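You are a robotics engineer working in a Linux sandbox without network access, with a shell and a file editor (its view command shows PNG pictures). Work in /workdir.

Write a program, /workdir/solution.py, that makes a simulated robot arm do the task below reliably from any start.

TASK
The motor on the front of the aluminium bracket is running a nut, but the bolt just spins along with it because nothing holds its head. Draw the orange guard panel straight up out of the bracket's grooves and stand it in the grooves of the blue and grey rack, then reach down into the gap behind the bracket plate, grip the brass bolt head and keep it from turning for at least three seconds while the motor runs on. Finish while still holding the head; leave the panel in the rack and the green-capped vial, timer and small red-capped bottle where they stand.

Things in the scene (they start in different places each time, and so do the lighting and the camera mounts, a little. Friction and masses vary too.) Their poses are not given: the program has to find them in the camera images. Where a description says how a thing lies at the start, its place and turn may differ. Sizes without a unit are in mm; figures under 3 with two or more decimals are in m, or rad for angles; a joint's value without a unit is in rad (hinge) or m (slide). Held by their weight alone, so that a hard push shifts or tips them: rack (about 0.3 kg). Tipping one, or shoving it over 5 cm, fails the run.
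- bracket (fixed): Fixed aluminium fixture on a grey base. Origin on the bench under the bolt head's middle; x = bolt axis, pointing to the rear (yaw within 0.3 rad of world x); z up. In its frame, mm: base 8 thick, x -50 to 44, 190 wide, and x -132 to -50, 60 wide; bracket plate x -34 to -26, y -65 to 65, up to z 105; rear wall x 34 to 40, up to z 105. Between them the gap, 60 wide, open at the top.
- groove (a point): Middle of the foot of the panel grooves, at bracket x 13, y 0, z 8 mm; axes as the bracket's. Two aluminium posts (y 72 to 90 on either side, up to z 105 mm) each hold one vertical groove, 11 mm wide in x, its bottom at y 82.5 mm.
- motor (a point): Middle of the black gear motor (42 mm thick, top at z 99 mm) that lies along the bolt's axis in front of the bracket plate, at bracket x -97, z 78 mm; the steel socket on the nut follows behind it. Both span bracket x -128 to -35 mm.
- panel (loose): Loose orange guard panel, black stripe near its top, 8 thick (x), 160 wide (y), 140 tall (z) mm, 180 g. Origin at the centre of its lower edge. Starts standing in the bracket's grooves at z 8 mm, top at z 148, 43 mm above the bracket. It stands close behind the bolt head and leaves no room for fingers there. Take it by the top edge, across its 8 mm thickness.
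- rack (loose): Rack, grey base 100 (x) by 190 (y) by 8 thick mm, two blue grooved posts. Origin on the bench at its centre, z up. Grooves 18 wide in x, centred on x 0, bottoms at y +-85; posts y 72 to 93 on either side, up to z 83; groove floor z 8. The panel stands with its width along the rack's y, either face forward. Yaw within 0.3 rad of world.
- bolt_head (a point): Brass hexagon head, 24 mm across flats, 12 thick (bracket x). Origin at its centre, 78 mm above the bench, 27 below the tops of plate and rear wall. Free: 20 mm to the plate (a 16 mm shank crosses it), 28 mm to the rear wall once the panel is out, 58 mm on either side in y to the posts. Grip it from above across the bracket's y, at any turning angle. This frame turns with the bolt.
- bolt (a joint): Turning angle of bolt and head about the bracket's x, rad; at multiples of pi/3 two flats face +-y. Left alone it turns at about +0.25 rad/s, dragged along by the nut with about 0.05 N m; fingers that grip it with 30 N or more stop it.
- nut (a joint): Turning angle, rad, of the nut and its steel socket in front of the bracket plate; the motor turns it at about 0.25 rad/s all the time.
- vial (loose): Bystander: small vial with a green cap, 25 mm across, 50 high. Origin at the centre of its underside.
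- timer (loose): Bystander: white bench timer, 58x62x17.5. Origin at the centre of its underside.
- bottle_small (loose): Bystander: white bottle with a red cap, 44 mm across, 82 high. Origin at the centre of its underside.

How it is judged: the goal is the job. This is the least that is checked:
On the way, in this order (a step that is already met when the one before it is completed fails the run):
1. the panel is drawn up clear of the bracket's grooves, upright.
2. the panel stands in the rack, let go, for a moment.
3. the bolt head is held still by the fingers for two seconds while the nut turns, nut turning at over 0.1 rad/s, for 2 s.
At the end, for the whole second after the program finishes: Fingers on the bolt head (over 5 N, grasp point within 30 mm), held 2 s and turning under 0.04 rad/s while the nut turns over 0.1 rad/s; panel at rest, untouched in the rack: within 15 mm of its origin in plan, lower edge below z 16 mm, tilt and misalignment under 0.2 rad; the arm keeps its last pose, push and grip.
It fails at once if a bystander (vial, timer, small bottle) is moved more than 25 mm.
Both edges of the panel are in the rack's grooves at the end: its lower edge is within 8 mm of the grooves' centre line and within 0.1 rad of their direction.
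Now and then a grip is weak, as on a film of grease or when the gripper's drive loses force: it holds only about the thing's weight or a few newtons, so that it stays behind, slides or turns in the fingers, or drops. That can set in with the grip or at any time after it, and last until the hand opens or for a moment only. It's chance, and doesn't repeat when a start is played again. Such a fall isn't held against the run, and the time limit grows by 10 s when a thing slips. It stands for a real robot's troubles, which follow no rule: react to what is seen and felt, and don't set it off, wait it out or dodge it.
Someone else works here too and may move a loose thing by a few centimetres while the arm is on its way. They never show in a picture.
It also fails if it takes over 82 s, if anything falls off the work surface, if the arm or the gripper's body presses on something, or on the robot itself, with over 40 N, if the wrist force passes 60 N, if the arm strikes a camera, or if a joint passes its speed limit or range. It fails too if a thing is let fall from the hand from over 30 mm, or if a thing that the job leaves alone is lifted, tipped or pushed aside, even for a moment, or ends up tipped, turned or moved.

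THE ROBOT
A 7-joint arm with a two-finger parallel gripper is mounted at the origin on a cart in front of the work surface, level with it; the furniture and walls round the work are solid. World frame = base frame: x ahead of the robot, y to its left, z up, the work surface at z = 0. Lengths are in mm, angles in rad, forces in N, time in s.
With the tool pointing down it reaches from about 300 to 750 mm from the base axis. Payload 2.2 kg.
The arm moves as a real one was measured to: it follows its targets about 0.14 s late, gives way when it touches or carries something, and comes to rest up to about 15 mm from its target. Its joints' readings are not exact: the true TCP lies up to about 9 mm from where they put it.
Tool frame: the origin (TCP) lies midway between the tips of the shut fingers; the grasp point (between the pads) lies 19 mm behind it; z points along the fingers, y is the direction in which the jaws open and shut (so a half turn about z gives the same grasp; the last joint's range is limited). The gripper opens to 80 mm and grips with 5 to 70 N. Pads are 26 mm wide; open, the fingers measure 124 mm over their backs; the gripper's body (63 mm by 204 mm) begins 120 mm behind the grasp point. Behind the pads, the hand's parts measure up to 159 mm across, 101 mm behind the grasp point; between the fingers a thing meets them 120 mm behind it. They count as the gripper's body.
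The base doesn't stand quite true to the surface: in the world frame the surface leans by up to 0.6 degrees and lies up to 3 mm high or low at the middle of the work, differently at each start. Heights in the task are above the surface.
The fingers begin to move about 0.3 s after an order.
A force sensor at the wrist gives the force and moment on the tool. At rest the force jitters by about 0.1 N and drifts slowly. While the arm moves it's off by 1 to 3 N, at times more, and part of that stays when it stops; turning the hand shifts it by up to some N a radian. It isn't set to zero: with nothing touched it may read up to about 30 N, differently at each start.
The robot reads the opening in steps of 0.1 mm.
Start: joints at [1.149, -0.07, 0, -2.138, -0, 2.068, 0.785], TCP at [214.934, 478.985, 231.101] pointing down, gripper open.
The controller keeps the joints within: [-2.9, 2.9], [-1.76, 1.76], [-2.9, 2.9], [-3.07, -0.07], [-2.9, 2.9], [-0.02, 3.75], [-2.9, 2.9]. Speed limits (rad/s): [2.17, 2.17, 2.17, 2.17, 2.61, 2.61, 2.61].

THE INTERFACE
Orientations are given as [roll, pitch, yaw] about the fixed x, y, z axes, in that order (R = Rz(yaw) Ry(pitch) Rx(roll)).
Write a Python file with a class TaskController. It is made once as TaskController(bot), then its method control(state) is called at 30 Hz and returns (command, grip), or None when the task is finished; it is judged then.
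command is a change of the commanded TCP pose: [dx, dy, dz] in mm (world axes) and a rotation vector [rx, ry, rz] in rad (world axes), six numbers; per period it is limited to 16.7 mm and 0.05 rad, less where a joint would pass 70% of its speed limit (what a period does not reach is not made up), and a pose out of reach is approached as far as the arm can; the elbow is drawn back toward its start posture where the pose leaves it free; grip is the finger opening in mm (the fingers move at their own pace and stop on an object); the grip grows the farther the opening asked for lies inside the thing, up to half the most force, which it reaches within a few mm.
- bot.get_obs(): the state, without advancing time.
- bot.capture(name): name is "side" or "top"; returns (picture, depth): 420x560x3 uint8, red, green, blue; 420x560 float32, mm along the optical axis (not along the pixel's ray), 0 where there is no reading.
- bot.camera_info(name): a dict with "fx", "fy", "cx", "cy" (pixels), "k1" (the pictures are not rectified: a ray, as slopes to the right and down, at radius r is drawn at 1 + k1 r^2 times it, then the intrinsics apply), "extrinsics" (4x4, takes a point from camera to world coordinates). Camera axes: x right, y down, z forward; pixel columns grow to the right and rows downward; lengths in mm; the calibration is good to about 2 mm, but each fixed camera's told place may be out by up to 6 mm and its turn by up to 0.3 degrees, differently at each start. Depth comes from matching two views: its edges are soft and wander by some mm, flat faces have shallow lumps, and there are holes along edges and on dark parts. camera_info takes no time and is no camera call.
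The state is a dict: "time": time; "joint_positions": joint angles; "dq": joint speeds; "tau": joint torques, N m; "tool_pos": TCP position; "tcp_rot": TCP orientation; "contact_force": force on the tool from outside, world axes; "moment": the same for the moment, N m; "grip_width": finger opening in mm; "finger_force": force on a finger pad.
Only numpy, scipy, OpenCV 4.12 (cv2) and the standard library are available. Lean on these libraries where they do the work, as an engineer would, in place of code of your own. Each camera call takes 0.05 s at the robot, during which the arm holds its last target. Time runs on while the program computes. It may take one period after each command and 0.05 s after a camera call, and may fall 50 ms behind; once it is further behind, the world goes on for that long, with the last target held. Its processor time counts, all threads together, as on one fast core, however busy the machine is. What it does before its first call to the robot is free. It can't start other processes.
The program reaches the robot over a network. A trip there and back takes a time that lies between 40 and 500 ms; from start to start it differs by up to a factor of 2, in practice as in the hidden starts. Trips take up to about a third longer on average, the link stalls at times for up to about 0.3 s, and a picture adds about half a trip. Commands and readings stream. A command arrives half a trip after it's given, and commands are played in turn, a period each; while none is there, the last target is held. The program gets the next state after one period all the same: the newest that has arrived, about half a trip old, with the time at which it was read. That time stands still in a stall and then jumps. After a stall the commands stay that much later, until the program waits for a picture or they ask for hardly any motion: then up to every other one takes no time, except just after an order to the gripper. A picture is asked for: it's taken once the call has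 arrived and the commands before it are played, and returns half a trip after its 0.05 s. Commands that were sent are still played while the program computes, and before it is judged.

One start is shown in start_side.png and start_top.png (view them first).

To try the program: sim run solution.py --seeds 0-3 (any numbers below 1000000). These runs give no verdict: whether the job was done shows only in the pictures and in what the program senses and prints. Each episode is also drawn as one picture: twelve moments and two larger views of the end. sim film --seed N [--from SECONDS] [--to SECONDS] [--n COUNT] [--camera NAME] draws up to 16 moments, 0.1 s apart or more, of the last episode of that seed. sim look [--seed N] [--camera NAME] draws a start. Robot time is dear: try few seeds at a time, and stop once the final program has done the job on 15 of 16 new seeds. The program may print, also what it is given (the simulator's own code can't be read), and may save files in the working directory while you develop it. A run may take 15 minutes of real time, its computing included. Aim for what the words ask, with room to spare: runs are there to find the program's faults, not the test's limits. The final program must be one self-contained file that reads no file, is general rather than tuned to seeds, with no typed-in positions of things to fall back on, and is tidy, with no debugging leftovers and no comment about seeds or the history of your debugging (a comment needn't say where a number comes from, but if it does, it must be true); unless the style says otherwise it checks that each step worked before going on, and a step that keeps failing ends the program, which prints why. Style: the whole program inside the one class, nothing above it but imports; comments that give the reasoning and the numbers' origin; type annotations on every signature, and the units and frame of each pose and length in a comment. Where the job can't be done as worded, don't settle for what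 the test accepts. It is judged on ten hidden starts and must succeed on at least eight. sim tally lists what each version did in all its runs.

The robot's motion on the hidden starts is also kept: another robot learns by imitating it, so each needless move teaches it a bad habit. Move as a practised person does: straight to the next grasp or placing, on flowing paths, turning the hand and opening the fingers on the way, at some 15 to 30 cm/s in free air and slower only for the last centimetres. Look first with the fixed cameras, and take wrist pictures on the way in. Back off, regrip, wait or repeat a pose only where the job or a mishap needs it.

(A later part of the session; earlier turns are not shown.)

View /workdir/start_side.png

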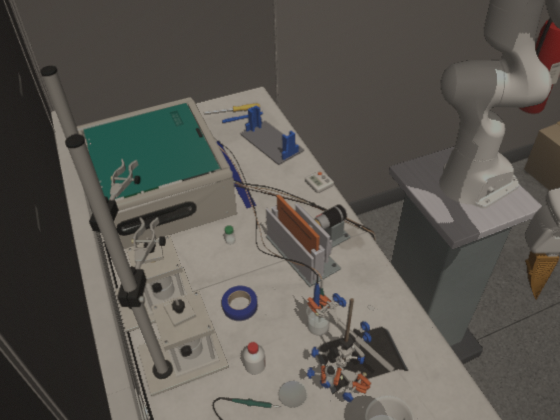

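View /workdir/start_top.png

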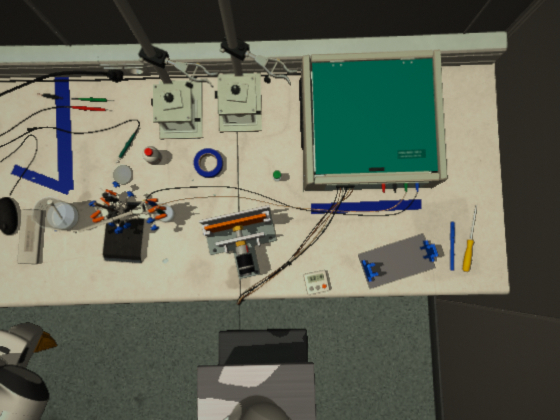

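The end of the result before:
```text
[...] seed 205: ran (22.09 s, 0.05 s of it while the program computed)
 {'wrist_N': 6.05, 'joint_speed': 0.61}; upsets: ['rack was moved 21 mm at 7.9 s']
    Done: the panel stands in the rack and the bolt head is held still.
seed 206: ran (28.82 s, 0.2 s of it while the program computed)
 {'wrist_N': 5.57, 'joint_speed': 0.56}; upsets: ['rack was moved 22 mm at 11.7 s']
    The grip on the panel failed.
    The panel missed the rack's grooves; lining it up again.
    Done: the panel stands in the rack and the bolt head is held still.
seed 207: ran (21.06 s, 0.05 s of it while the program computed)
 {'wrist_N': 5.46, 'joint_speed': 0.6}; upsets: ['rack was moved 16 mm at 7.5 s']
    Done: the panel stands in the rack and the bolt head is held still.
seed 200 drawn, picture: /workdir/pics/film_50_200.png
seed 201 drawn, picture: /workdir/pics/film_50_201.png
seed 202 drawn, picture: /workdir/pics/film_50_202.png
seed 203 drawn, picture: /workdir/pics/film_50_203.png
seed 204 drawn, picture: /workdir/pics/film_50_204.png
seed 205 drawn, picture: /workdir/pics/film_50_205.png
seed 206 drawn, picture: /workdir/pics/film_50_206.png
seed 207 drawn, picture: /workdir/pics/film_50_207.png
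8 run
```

```bash
cd /workdir; sim run solution.py --seeds 208-215 | grep -v '^  printed' | sed 's/  peaks (forces.*limit)://'
```

```bash
cd /workdir; cat solution.py
```

```text
seed 208: ran (21.13 s)
 {'wrist_N': 6.03, 'joint_speed': 0.58}
    Done: the panel stands in the rack and the bolt head is held still.
seed 209: ran (21.32 s, 0.06 s of it while the program computed)
 {'wrist_N': 7.5, 'joint_speed': 0.56}
    Done: the panel stands in the rack and the bolt head is held still.
seed 210: ran (24.63 s, 0.05 s of it while the program computed)
 {'wrist_N': 8.36, 'joint_speed': 0.58}; upsets: ['rack was moved 23 mm at 8.9 s']
    The panel missed the rack's grooves; lining it up again.
    Done: the panel stands in the rack and the bolt head is held still.
seed 211: ran (23.5 s, 0.1 s of it while the program computed)
 {'wrist_N': 9.36, 'joint_speed': 0.57}; upsets: ['rack was moved 22 mm at 8.5 s']
    The panel missed the rack's grooves; lining it up again.
    Done: the panel stands in the rack and the bolt head is held still.
seed 212: ran (24.29 s, 0.05 s of it while the program computed)
 {'wrist_N': 8.99, 'joint_speed': 0.6}
    The grip on the panel failed.
    Done: the panel stands in the rack and the bolt head is held still.
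seed 213: ran (21.11 s, 0.1 s of it while the program computed)
 {'wrist_N': 6.9, 'joint_speed': 0.58}
    Done: the panel stands in the rack and the bolt head is held still.
seed 214: ran (1.72 s)
 {'wrist_N': 0.02, 'joint_speed': 0.0}
    Stopped: the side camera does not see the rack.
seed 215: ran (1.72 s)
 {'wrist_N': 0.03, 'joint_speed': 0.0}
    Stopped: the side camera does not see the rack.
seed 208 drawn, picture: /workdir/pics/film_58_208.png
seed 209 drawn, picture: /workdir/pics/film_58_209.png
seed 210 drawn, picture: /workdir/pics/film_58_210.png
seed 211 drawn, picture: /workdir/pics/film_58_211.png
seed 212 drawn, picture: /workdir/pics/film_58_212.png
seed 213 drawn, picture: /workdir/pics/film_58_213.png
8 run
```

```text
import itertools
from collections import deque
from typing import Any, Callable, Generator, Optional, Sequence

import cv2
import numpy as np
from scipy.optimize import least_squares
from scipy.spatial.transform import Rotation


class TaskController:
    """Moves the guard panel from the bracket to the rack, then holds the bolt head.

    Lengths are in mm, angles in rad, forces in N, times in s. A pose is
    [x, y, z, roll, pitch, yaw] in the bench frame unless a comment says otherwise.
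      bench frame: the world frame, tilted and raised so that the surface is z = 0.
      hand frame:  the tool frame turned half round its x, so that roll = pitch = 0
                   points the fingers down. Origin at the fingertips, jaws along y.
      panel frame: origin in the middle of the panel's TOP edge, where it is held.
      rack frame, bracket frame: as in the task.

    The cameras and the joint readings can each be out by more than the rack's 5 mm of
    play, so the panel is lined up with the rack in one side picture that shows both,
    where those errors cancel. The job is a generator that yields once per period.
    """

    PERIOD = 1 / 30
    TRIES = 6

    # Sizes from the task, mm; heights are above the bench.
    PANEL_HEIGHT = 140.0
    PANEL_TOP = 148.0        # standing in the bracket or in the rack
    RACK_TOP = 83.0
    GROOVE_X = 13.0          # the bracket's grooves, behind the bolt head

    # Heights of the fingertips above the bench, mm. A descent ends about 4 mm low.
    GRASP_Z = 121.0          # then 31 of the panel are in the jaws, 12 above the rear wall
    BOLT_Z = 63.0            # then the grasp point, 19 behind the tips, is on the axis at 78
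    TRAVEL_Z = 195.0         # empty hand, well over the standing panel

    # Rises of the panel from where it stands, mm.
    LIFT = 160.0             # 97 clears the posts; the rest allows for sag and slip
    HOVER = 97.0             # lower edge 22 above the rack's posts

    FAST = 280.0             # mm/s, in free air
    NEAR = 150.0             # mm/s, in and out of the fixtures
    INSERT = 80.0            # mm/s, down the grooves of the light rack

    BUMP = 12.0              # N, well over the wrist sensor's error in motion
    TOUCH = 5.0              # N, just over that error in a slow, straight move
    FIRM = 30.0              # N, the grip that stops the bolt
    WEAK = 20.0              # N, a grip that is failing; a sound one is 35

    MATCH = 0.5              # least overlap of a model's outline with the colour seen

    # The arm. Links (a mm, d mm, twist) in modified DH form are a Franka's, which
    # reproduce the TCP reported. Springs and friction are rough, from logged torques.
    LINKS = ((0, 333, 0), (0, 0, -np.pi / 2), (0, 316, np.pi / 2), (82.5, 0, np.pi / 2),
             (-82.5, 384, -np.pi / 2), (0, 0, np.pi / 2), (88, 0, np.pi / 2))
    JOINT_SPRING = (40, 30, 50, 25, 35, 25, 10)                 # N m/rad
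    TOOL_SPRING = (600, 600, 600, 15, 15, 15)                   # N/m, N m/rad, at the flange
    FRICTION = np.array([1.2, 1.4, 0.7, 1.1, 0.7, 0.4, 0.35])   # N m
    TO_SI = np.array([1e-3, 1e-3, 1e-3, 1, 1, 1])               # mm and rad to m and rad

    def __init__(self, bot: Any) -> None:
        self.bot = bot
        self.state = bot.get_obs()
        self.cameras = {name: dict(bot.camera_info(name)) for name in ("top", "side")}
        self.white: dict[str, np.ndarray] = {}    # per camera, gains that grey the bench
        self.bench = np.eye(4)       # bench frame to world frame
        self.commanded = np.eye(4)   # hand frame to world frame, as last commanded
        self.in_hand = np.eye(4)     # panel frame to hand frame
        self.home = np.zeros(6)      # pose of the panel in the bracket, as seen
        self.rack = np.zeros(6)      # pose of the rack, as last seen
        self.bolt = np.zeros(6)      # pose of the hand on the bolt head
        self.goal = np.zeros(6)      # pose at which the hand should be now
        self.bias = np.array([0, 0, 6.0, 0, 0, 0])    # added to the goal; the arm sags 6 mm
        self.history: deque = deque(maxlen=18)        # (goal, goal + bias) of the last 0.6 s
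        self.drive = np.zeros(7)     # the way each joint was last asked to turn, -1 to 1
        self.grip = 80.0             # opening asked for, mm
        self.weakest = np.inf        # least finger force since the panel was last located, N
        self.job = self.run()

    def control(self, state: dict) -> Optional[tuple[np.ndarray, float]]:
        if state["time"] > self.state["time"]:    # a stalled link repeats the old reading
            self.state = state
            self.weakest = min(self.weakest, state["finger_force"])
            self.learn_bias()
        try:
            next(self.job)
        except StopIteration:
            return None
        except RuntimeError as reason:
            print(f"Stopped: {reason}.")
            return None
        step = self.difference(self.matrix(self.history[-1][0]), self.matrix(self.goal))
        self.history.append((self.goal, self.goal + self.bias))
        target = self.shifted(self.bench @ self.matrix(self.goal + self.bias), self.friction_lead(step))
        # The robot drops whatever is over its limits for a period, so stay inside them
        # (14 mm, 0.045 rad) and send the rest later.
        command = self.difference(self.commanded, target)
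        command /= max(1, np.linalg.norm(command[:3]) / 14, np.linalg.norm(command[3:]) / 0.045)
        self.commanded = self.shifted(self.commanded, command)
        return command, self.grip

    # ------------------------------------------------------------------ the job

    def run(self) -> Generator[None, None, None]:
        self.survey()
        for _ in range(self.TRIES):
            yield from self.take_panel()
            if (yield from self.carry_panel()) and (yield from self.stand_panel()):
                break
            print("The grip on the panel failed.")
            yield from self.settle()
            self.restart_here()
            if self.holding_panel():
                continue    # it is back at the foot of the bracket's grooves
            side = self.look("side")
            if self.panel_stands_in_bracket(side):
                continue
            if self.panel_stands_in_rack(side):
                break
            raise RuntimeError("the panel fell and stands in neither the bracket nor the rack")
        else:
            raise RuntimeError("the panel kept slipping out of the fingers")
        yield from self.open_to(64.0)    # leaves 18 mm to the bolt head and to the posts
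        yield from self.hold_bolt()
        if not self.panel_stands_in_rack(self.look("top")):
            raise RuntimeError("the bolt head is held, but the panel is not seen in the rack")
        print("Done: the panel stands in the rack and the bolt head is held still.")

    def take_panel(self) -> Generator[None, None, None]:
        """Grips the panel's top edge in the bracket."""
        opening = 52.0    # mm; 22 to spare on each side, more than camera and arm errors
        grasp = np.r_[self.home[:2], self.GRASP_Z, 0, 0, self.home[5] + np.pi / 2]
        for _ in range(self.TRIES):
            yield from self.open_to(opening)
            legs = [(grasp, self.NEAR, 0.35)]
            if np.linalg.norm((self.goal - grasp)[:2]) > 20:
                legs.insert(0, (self.at_height(grasp, self.TRAVEL_Z), self.FAST, 0.0))
            if not (yield from self.move(legs, self.BUMP)):
                # A fingertip met the panel's top edge or the rear wall: wider and higher.
                opening, grasp = min(opening + 14, 80), self.at_height(grasp, grasp[2] + 3)
                yield from self.raise_by(20.0)
                continue
            # While the fingers close, see whether the rack has been moved meanwhile.
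            self.grip = 0.0
            yield
            self.find_rack(self.look("top"), self.rack)
            if (yield from self.closed_on(self.holding_panel)):
                break
        else:
            raise RuntimeError("the panel could not be gripped firmly")

        # The compliant arm has been pulled onto the panel, so its readings now give
        # the panel's place across its thickness, and with it that of the bolt head.
        hand = self.hand()
        across = np.array([np.cos(self.home[5]), np.sin(self.home[5]), 0.0])
        top = self.home[:3] + across * ((hand[:3] - self.home[:3]) @ across)
        # The floor keeps the panel's lower edge level; the pads set its lean and its turn.
        panel = np.r_[top, 0, hand[3], hand[5] - np.pi / 2]
        self.in_hand = np.linalg.inv(self.matrix(hand)) @ self.matrix(panel)
        self.weakest = np.inf
        # 2 mm to the rear of the head, since the plate is nearer than the rear wall.
        head = top - (self.GROOVE_X - 2.0) * across
        self.bolt = np.r_[head[:2], self.BOLT_Z, 0, 0, self.home[5]]

    def carry_panel(self) -> Generator[None, None, bool]:
        """Draws the panel out and brings it over the rack.

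        False if it left the hand, or if it had to be put back for a better grip.
        """
        start = self.goal

        def in_grooves() -> bool:
            # They are 97 mm deep. The goal counts: the lagging hand will still get there.
            return np.linalg.norm((self.goal - start)[:3]) < 80

        def failing() -> bool:
            return self.panel_lost() or (in_grooves() and self.state["finger_force"] < self.WEAK)

        legs = [(self.at_height(start, start[2] + self.LIFT), self.NEAR, 0.0),
                (self.over_rack(self.LIFT), self.FAST, 0.3),
                (self.over_rack(self.HOVER), self.NEAR, 0.55)]
        if (yield from self.move(legs, self.BUMP, failing)):
            return True
        if self.panel_lost():
            return False
        if in_grooves():
            yield from self.move([(start, self.INSERT, 0.0)], self.BUMP, self.panel_lost)
            return False
        if np.linalg.norm((self.panel() - self.rack)[:2]) > 30:
            raise RuntimeError("the panel caught on something on its way to the rack")
        yield from self.raise_by(25.0)    # it has slid down in the fingers and met a post
        return True

    def stand_panel(self) -> Generator[None, None, bool]:
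        """Lowers the panel into the rack's grooves; False if it left the hand."""
        # Aim, mm along the rack's y. Lined up by the side picture alone, the panel ends
        # about 2 mm to +y, as measured in top pictures; after a miss, touch corrects it.
        aside = -2.0
        knocked = False
        for _ in range(self.TRIES):
            yield from self.settle()
            self.sight_panel_and_rack(knocked)
            if self.panel_lost():
                return False
            above = self.over_rack(max(self.panel()[2] - self.PANEL_TOP, self.HOVER - 10.0), aside)
            if np.linalg.norm((above - self.hand())[:2]) > 12:
                # The rack has been moved. The arm swings out after so long a step aside,
                # so go over there and look again rather than straight down.
                yield from self.move([(above, 100.0, 0.0)], self.BUMP, self.panel_lost)
                continue
            # Line up, then down to just below the floor so that the panel really stands.
            free = self.state
            legs = [(above, 100.0, 0.0), (self.over_rack(-1.5, aside), self.INSERT, 0.15)]
            yield from self.move(legs, self.TOUCH, self.panel_lost, axes=[2])
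            knocked, aimed_at, touches = True, self.rack, []
            for _ in range(5):    # several readings, since the sensor rings after a knock
                yield
                touches.append(self.touch_along_panel(free))
            touch = np.median(touches)
            yield from self.settle()
            self.sight_panel_and_rack(knocked)
            if self.panel_lost():
                return False
            if self.seated(self.panel()):
                return True
            print("The panel missed the rack's grooves; lining it up again.")
            if abs(touch) > 40 and np.linalg.norm((self.rack - aimed_at)[:2]) < 4:
                aside -= 4.0 * np.sign(touch)    # away from the end that landed on its post
            yield from self.raise_by(self.PANEL_TOP + self.HOVER - self.panel()[2])
        raise RuntimeError("the panel would not go into the rack's grooves")

    def hold_bolt(self) -> Generator[None, None, None]:
        """Goes to the bolt head and grips it until it has stood still long enough."""
        self.restart_here()
        legs = [(self.at_height(self.goal, max(self.goal[2], self.TRAVEL_Z)), 200.0, 0.0),
                (self.at_height(self.bolt, self.TRAVEL_Z), self.FAST, 0.3),
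                (self.bolt, self.NEAR, 0.3)]
        for _ in range(self.TRIES):
            if (yield from self.move(legs, self.BUMP)):
                break
            if np.linalg.norm((self.hand() - self.bolt)[:2]) > 30:
                raise RuntimeError("the hand met something on its way to the bolt")
            self.grip = 76.0    # a fingertip landed on the head: come down again, wider
            yield from self.raise_by(20.0)
            legs = [(self.bolt, self.INSERT, 0.0)]
        else:
            raise RuntimeError("the fingers could not be lowered round the bolt head")
        for _ in range(self.TRIES):
            self.grip = 0.0
            if (yield from self.closed_on(self.holding_head)) and (yield from self.head_stays_still()):
                return
            print("The grip does not hold the bolt head; gripping it again.")
            self.grip = 42.0
            yield from self.until(lambda: self.state["grip_width"] > 34, 1.5)
        raise RuntimeError("the bolt head could not be held still")

    def head_stays_still(self) -> Generator[None, None, bool]:
        """True after 4 s (the task's three, and one to spare) of a firm grip at one opening.

        A turning hexagon works the jaws between 24 mm (flats) and 27.7 (corners): even
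        over a corner that is 0.3 mm in little more than a second. The head may first
        turn on until its flats meet the pads, which takes up to about 2 s.
        """
        start = since = firm = self.state["time"]
        width = self.state["grip_width"]
        while self.state["time"] - since < 4.0:
            yield
            now = self.state["time"]
            if self.state["finger_force"] >= self.FIRM:
                firm = now
            if firm < now or abs(self.state["grip_width"] - width) > 0.3:
                since, width = now, self.state["grip_width"]
            if now - firm > 0.3 or since - start > 2.5 or not self.holding_head():
                return False
        return True

    def holding_head(self) -> bool:
        """The soft pads read up to 5 mm less than the head's size; the shank is only 16."""
        return 17.0 < self.state["grip_width"] < 29.0
< truncated lines 284-511 >
....astype(np.uint8)
            near, far = np.ones((3, 3)), np.ones((5, 5))
            low, high = cv2.erode(np.maximum(chroma, 0), far), cv2.dilate(chroma, near)
            mixed = np.clip((chroma - low) / np.maximum(high - low, 10), 0, 1)
            return np.maximum(cv2.erode(inside, near), mixed * cv2.dilate(inside, near))

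        # The panel's hue is about 0.35, the fingers' 0.6. From above, glare can turn the
        # panel's edge amber too, but there the fingers are hidden under the hand.
        amber = (hue > 0.49) & (name == "side")
        warm = share(red - blue)
        return {"name": name, "depth": depth, "orange": warm * ~amber, "amber": warm * amber,
                "blue": share(blue - red)}

    def blobs(self, view: dict, colour: str, height: float) -> list[np.ndarray]:
        """Plan points (mm, bench frame) of each patch of a colour that stands about `height` mm tall.

        The depth only sorts the patches; it is too rough to place their pixels.
        """
        eye = self.cameras[view["name"]]["extrinsics"][:3, 3]
        rows, cols = np.nonzero(view[colour] > 0.6)
        rays = self.points(view["name"], rows, cols, np.ones(len(rows))) - eye
        depth = view["depth"][rows, cols]
        heights = eye[2] + rays[:, 2] * depth
        plan = eye[:2] + rays[:, :2] * (0.8 * height - eye[2]) / rays[:, 2:]
        # Leave out tape, pens and wires on the bench, which may touch the thing in the
        # picture. Holes in the depth come out as high, and so stay in.
        raised = heights > 0.3 * height
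        mask = np.zeros(view["depth"].shape, np.uint8)
        mask[rows[raised], cols[raised]] = 1
        count, labels = cv2.connectedComponents(cv2.morphologyEx(mask, cv2.MORPH_CLOSE, np.ones((3, 3))))
        found = []
        for label in range(1, count):
            patch = labels[rows, cols] == label
            seen = heights[patch & (depth > 0)]
            # Soft depth edges make thin things look lower than they are.
            if patch.sum() >= 15 and len(seen) > 3 and 0.4 < np.percentile(seen, 85) / height < 1.25:
                found.append(plan[patch])
        return found

    def detect_panel(self, top: dict) -> np.ndarray:
        """Pose of the panel in the bracket: a long orange strip, about 148 mm up."""
        fits = []
        for plan in self.blobs(top, "orange", self.PANEL_TOP):
            along = np.linalg.svd(plan - plan.mean(0), full_matrices=False)[2][0]
            if 120 < np.ptp(plan @ along) < 200:
                guess = np.r_[plan.mean(0), self.PANEL_TOP, 0, 0, np.arctan(-along[0] / along[1])]
                fits.append(self.fit(top, "orange", self.guarded_panel_model(), guess,
                                     [30, 30, 0, 0, 0, 0.3], 20))
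        return self.best(fits, "panel")

    def detect_rack(self, top: dict) -> np.ndarray:
        """Pose of the rack: two blue posts some 170 mm apart, roughly along y."""
        posts = [plan.mean(0) for plan in self.blobs(top, "blue", self.RACK_TOP)]
        fits = []
        for one, other in itertools.combinations(posts, 2):
            dx, dy = one - other
            if 140 < np.hypot(dx, dy) < 200 and abs(dx) < 0.6 * abs(dy):
                guess = np.r_[(one + other) / 2, 0, 0, 0, np.arctan(-dx / dy)]
                fits.append(self.fit(top, "blue", self.rack_model(), guess, [30, 30, 0, 0, 0, 0.3], 30))
        return self.best(fits, "rack")

    def best(self, fits: list[dict], thing: str) -> np.ndarray:
        """Pose of the fit that matches its picture best."""
        if not fits or max(fit["match"] for fit in fits) < self.MATCH:
            raise RuntimeError(f"the {thing} was not found in the top picture")
        return max(fits, key=lambda fit: fit["match"])["pose"]

    def find_rack(self, view: dict, guess: np.ndarray) -> bool:
        """Updates the rack's pose if it shows within 70 mm of the pose guessed."""
        fit = self.fit(view, "blue", self.rack_model(), guess, [50, 50, 0, 0, 0, 0.1], 70)
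        if fit["match"] > self.MATCH:
            self.rack = fit["pose"]
        return fit["match"] > self.MATCH

    def sight_panel_and_rack(self, knocked: bool) -> None:
        """Updates the rack's pose and the panel's pose in the hand from one side picture.

        One view cannot tell a panel that is lower from one that is nearer. Normally its
        height is known from the arm's rise. If the grip has weakened or the picture does
        not bear that height out, the panel has slid or turned in the fingers, and what is
        known is its place along the top edge. If `knocked`, it may have turned a little.
        """
        side = self.look("side")
        if self.panel_lost():
            return
        if not self.find_rack(side, self.rack):
            raise RuntimeError("the rack is no longer to be seen where it was")
        guess, roll = self.panel(), 0.03 if knocked else 0.006
        fit = self.fit(side, "orange", self.panel_model(), guess, [6, 3, 0.5, roll, 0.008, 0.008], 20)
        slid = self.fit(side, "orange", self.panel_model(), guess, [6, 1, 40, 0.15, 0.008, 0.008], 90)
        # A margin of 3 in the cost is what a shift of 7 mm along y would need.
        if self.weakest < self.WEAK or slid["cost"] + 3 < fit["cost"]:
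            fit = slid
        if fit["match"] < self.MATCH:
            raise RuntimeError("the panel is not to be seen in the hand")
        self.in_hand = np.linalg.inv(self.matrix(self.hand())) @ self.matrix(fit["pose"])
        self.weakest = np.inf

    def panel_stands_in_rack(self, view: dict) -> bool:
        """Whether a panel that is out of the hand is seen standing in the rack."""
        self.find_rack(view, self.rack)
        guess = self.at_height(self.rack, self.PANEL_TOP)
        # It may lean by 0.13 rad in the wide grooves.
        fit = self.fit(view, "orange", self.panel_model(), guess, [8, 3, 0, 0, 0.04, 0.03], 15)
        return fit["match"] > self.MATCH and self.seated(fit["pose"])

    def panel_stands_in_bracket(self, view: dict) -> bool:
        """Whether most of the 43 mm that stood above the bracket is orange still, or behind a finger."""
        model = [(self.box((-4, 4), (-80, 80), (-43, 0)), 255)]
        strip = self.render(view["name"], model, self.home, (0, 0, *view["depth"].shape[::-1]))
        return (strip * (view["orange"] + view["amber"])).sum() > self.MATCH * strip.sum()

    def fit(self, view: dict, colour: str, model: list[tuple[np.ndarray, int]], guess: np.ndarray,
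            spread: Sequence[float], reach: float) -> dict:
        """Fits a model's outline to a colour, within `reach` mm of the pose guessed.

        `spread` is how far each part of the pose may be expected to be from the guess
        (mm and rad; 0 fixes it). Returns the pose, a cost that can be compared between
        fits to one picture, and the match (0 to 1).
        """
        name, spread = view["name"], np.array(spread, float)
        free = spread > 0
        probes = np.diag([1, 1, 1, 0.01, 0.01, 0.01])[free]    # about a third of a pixel each

        # Start from the best shift of the outline across the picture, reached by the
        # likeliest change of position.
        slope = (self.project(name, guess[:3] + np.eye(3)) - self.project(name, guess[None, :3])).T
        margin = int(reach * np.linalg.norm(slope, 2)) + 1
        window, seen, weight = self.cut_out(view, colour, model, guess, margin)
        shape = self.render(name, model, guess, window)[margin:-margin, margin:-margin]
        score = cv2.matchTemplate(weight * (2 * seen - 1), shape, cv2.TM_CCORR)
        shift = np.array(cv2.minMaxLoc(score)[3]) - margin
        start = np.r_[np.linalg.pinv(slope * spread[:3]) @ shift * spread[:3], 0, 0, 0]
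        window, seen, weight = self.cut_out(view, colour, model, guess + start, 8)

        def wrong(shape: np.ndarray) -> np.ndarray:
            # 0.7 pixel is the blur of edges in the pictures.
            error = cv2.GaussianBlur(weight * (cv2.GaussianBlur(shape, (0, 0), 0.7) - seen), (0, 0), 0.6)
            # An outline seen evenly too thin or too fat says nothing about the pose.
            soft = cv2.GaussianBlur(shape, (0, 0), 0.9)
            rim = weight * soft * (1 - soft)
            return (error - rim * (rim * error).sum() / ((rim * rim).sum() + 1e-3)).ravel()

        def errors(x: np.ndarray) -> np.ndarray:
            # A change of one spread costs about as much as an outline 0.15 pixel out.
            change = x @ probes
            shape = self.render(name, model, guess + change, window)
            return np.r_[wrong(shape), change[free] / spread[free]]

        def slopes(x: np.ndarray) -> np.ndarray:
            return np.array([(errors(x + step) - errors(x - step)) / 2 for step in np.eye(len(x))]).T

        result = least_squares(errors, start[free], slopes, method="lm", max_nfev=10, ftol=1e-3)
        pose = guess + result.x @ probes
        shape = self.render(name, model, pose, window)
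        near = weight * cv2.dilate(shape, np.ones((5, 5)))
        # Overlap over union; a thing that is mostly hidden does not count as matched.
        union = max((near * np.maximum(shape, seen)).sum(), 0.4 * shape.sum(), 1.0)
        return {"pose": pose, "cost": result.cost - (wrong(0 * shape) ** 2).sum() / 2,
                "match": (near * np.minimum(shape, seen)).sum() / union}

    def cut_out(self, view: dict, colour: str, model: list[tuple[np.ndarray, int]], pose: np.ndarray,
                margin: int) -> tuple[tuple[int, int, int, int], np.ndarray, np.ndarray]:
        """The window `margin` pixels round a model, the colour in it, and each pixel's weight.

        Things of the other colours may hide this one, so their pixels count neither way.
        """
        pixels = self.project(view["name"], self.corners(model, pose))
        u0, v0 = pixels.min(0).astype(int) - margin
        u1, v1 = pixels.max(0).astype(int) + margin + 2
        move = np.array([[1.0, 0, -u0], [0, 1, -v0]])
        seen, *others = (cv2.warpAffine(view[key], move, (u1 - u0, v1 - v0), flags=cv2.INTER_NEAREST)
                         for key in [colour, *({"orange", "amber", "blue"} - {colour})])
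        return (u0, v0, u1, v1), seen, 1 - cv2.dilate(sum(others), np.ones((3, 3))).clip(0, 1)

    def render(self, name: str, model: list[tuple[np.ndarray, int]], pose: np.ndarray,
               window: tuple[int, int, int, int]) -> np.ndarray:
        """Share of each pixel in a window (left, top, right, bottom) that the model covers."""
        u0, v0, u1, v1 = window
        fine = np.zeros((8 * (v1 - v0), 8 * (u1 - u0)), np.uint8)    # 8 x 8 samples a pixel
        pixels = self.project(name, self.corners(model, pose))
        corners = np.round(((pixels - [u0, v0]) * 8 + 3.5) * 16).astype(np.int32).reshape(-1, 8, 2)
        for box, (_, paint) in zip(corners, model):
            cv2.fillConvexPoly(fine, cv2.convexHull(box), paint, shift=4)
        return cv2.resize(fine, (u1 - u0, v1 - v0), interpolation=cv2.INTER_AREA) / np.float32(255)

    # ------------------------------------------------------------------- models
    # Lists of (box, paint), painted in turn: 255 is the thing, 0 something that hides it.

    def panel_model(self) -> list[tuple[np.ndarray, int]]:
        """The panel; mm, panel frame."""
        return [(self.box((-4, 4), (-80, 80), (-140, 0)), 255)]

    def guarded_panel_model(self) -> list[tuple[np.ndarray, int]]:
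        """The panel from above, its ends partly hidden by the bracket's posts; mm, panel frame."""
        posts = [(self.box(x, (side * y, side * 90), (-140, -43)), 0)
                 for side in (-1, 1) for x, y in (((-11, -5.5), 72), ((-11, 11), 82.5))]
        return self.panel_model() + posts + [(self.box((-4, 4), (-80, 80), (-43, 0)), 255)]

    def rack_model(self) -> list[tuple[np.ndarray, int]]:
        """The blue posts; mm, rack frame. Outer widths and feet were measured in pictures."""
        parts = (((-15, 15), 85, 83), ((-15, -9), 72, 83), ((9, 15), 72, 83), ((-28, 28), 85, 32))
        return [(self.box(x, (side * y, side * 93), (8, z)), 255) for side in (-1, 1) for x, y, z in parts]

    # ----------------------------------------------------------------- geometry

    def corners(self, model: list[tuple[np.ndarray, int]], pose: np.ndarray) -> np.ndarray:
        """Corners of a model's boxes at a pose; mm, bench frame."""
        return self.apply(self.matrix(pose), np.vstack([box for box, _ in model]))

    def project(self, name: str, points: np.ndarray) -> np.ndarray:
        """Pixels (column, row) of points given in mm, bench frame."""
        camera = self.cameras[name]
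        local = (points - camera["extrinsics"][:3, 3]) @ camera["extrinsics"][:3, :3]
        slopes = local[:, :2] / local[:, 2:]
        slopes *= 1 + camera["k1"] * (slopes ** 2).sum(1, keepdims=True)
        return slopes * [camera["fx"], camera["fy"]] + [camera["cx"], camera["cy"]]

    def points(self, name: str, rows: np.ndarray, cols: np.ndarray, depth: np.ndarray) -> np.ndarray:
        """Points (mm, in the frame of the camera's extrinsics) of pixels at these depths."""
        camera = self.cameras[name]
        lens = np.array([[camera["fx"], 0, camera["cx"]], [0, camera["fy"], camera["cy"]], [0, 0, 1]])
        slopes = cv2.undistortPoints(np.c_[cols, rows].astype(float)[:, None], lens,
                                     np.array([camera["k1"], 0, 0, 0]))[:, 0]
        return self.apply(camera["extrinsics"], np.c_[slopes, np.ones(len(rows))] * depth[:, None])

    @staticmethod
    def box(x: tuple[float, float], y: tuple[float, float], z: tuple[float, float]) -> np.ndarray:
        return np.array(list(itertools.product(x, y, z)), float)

    @staticmethod
    def at_height(pose: np.ndarray, z: float) -> np.ndarray:
        return np.r_[pose[:2], z, pose[3:]]

    @staticmethod
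    def matrix(pose: np.ndarray) -> np.ndarray:
        matrix = np.eye(4)
        matrix[:3, :3], matrix[:3, 3] = Rotation.from_euler("xyz", pose[3:]).as_matrix(), pose[:3]
        return matrix

    @staticmethod
    def pose_of(matrix: np.ndarray) -> np.ndarray:
        return np.r_[matrix[:3, 3], Rotation.from_matrix(matrix[:3, :3]).as_euler("xyz")]

    @staticmethod
    def difference(old: np.ndarray, new: np.ndarray) -> np.ndarray:
        """Shift (mm) and rotation vector from one frame to another, in their common axes."""
        return np.r_[new[:3, 3] - old[:3, 3], Rotation.from_matrix(new[:3, :3] @ old[:3, :3].T).as_rotvec()]

    @staticmethod
    def shifted(frame: np.ndarray, change: np.ndarray) -> np.ndarray:
        """The frame after such a shift and rotation."""
        moved = frame.copy()
        moved[:3, 3] += change[:3]
        moved[:3, :3] = Rotation.from_rotvec(change[3:]).as_matrix() @ frame[:3, :3]
        return moved

    @staticmethod
    def apply(matrix: np.ndarray, points: np.ndarray) -> np.ndarray:
        return points @ matrix[:3, :3].T + matrix[:3, 3]
```

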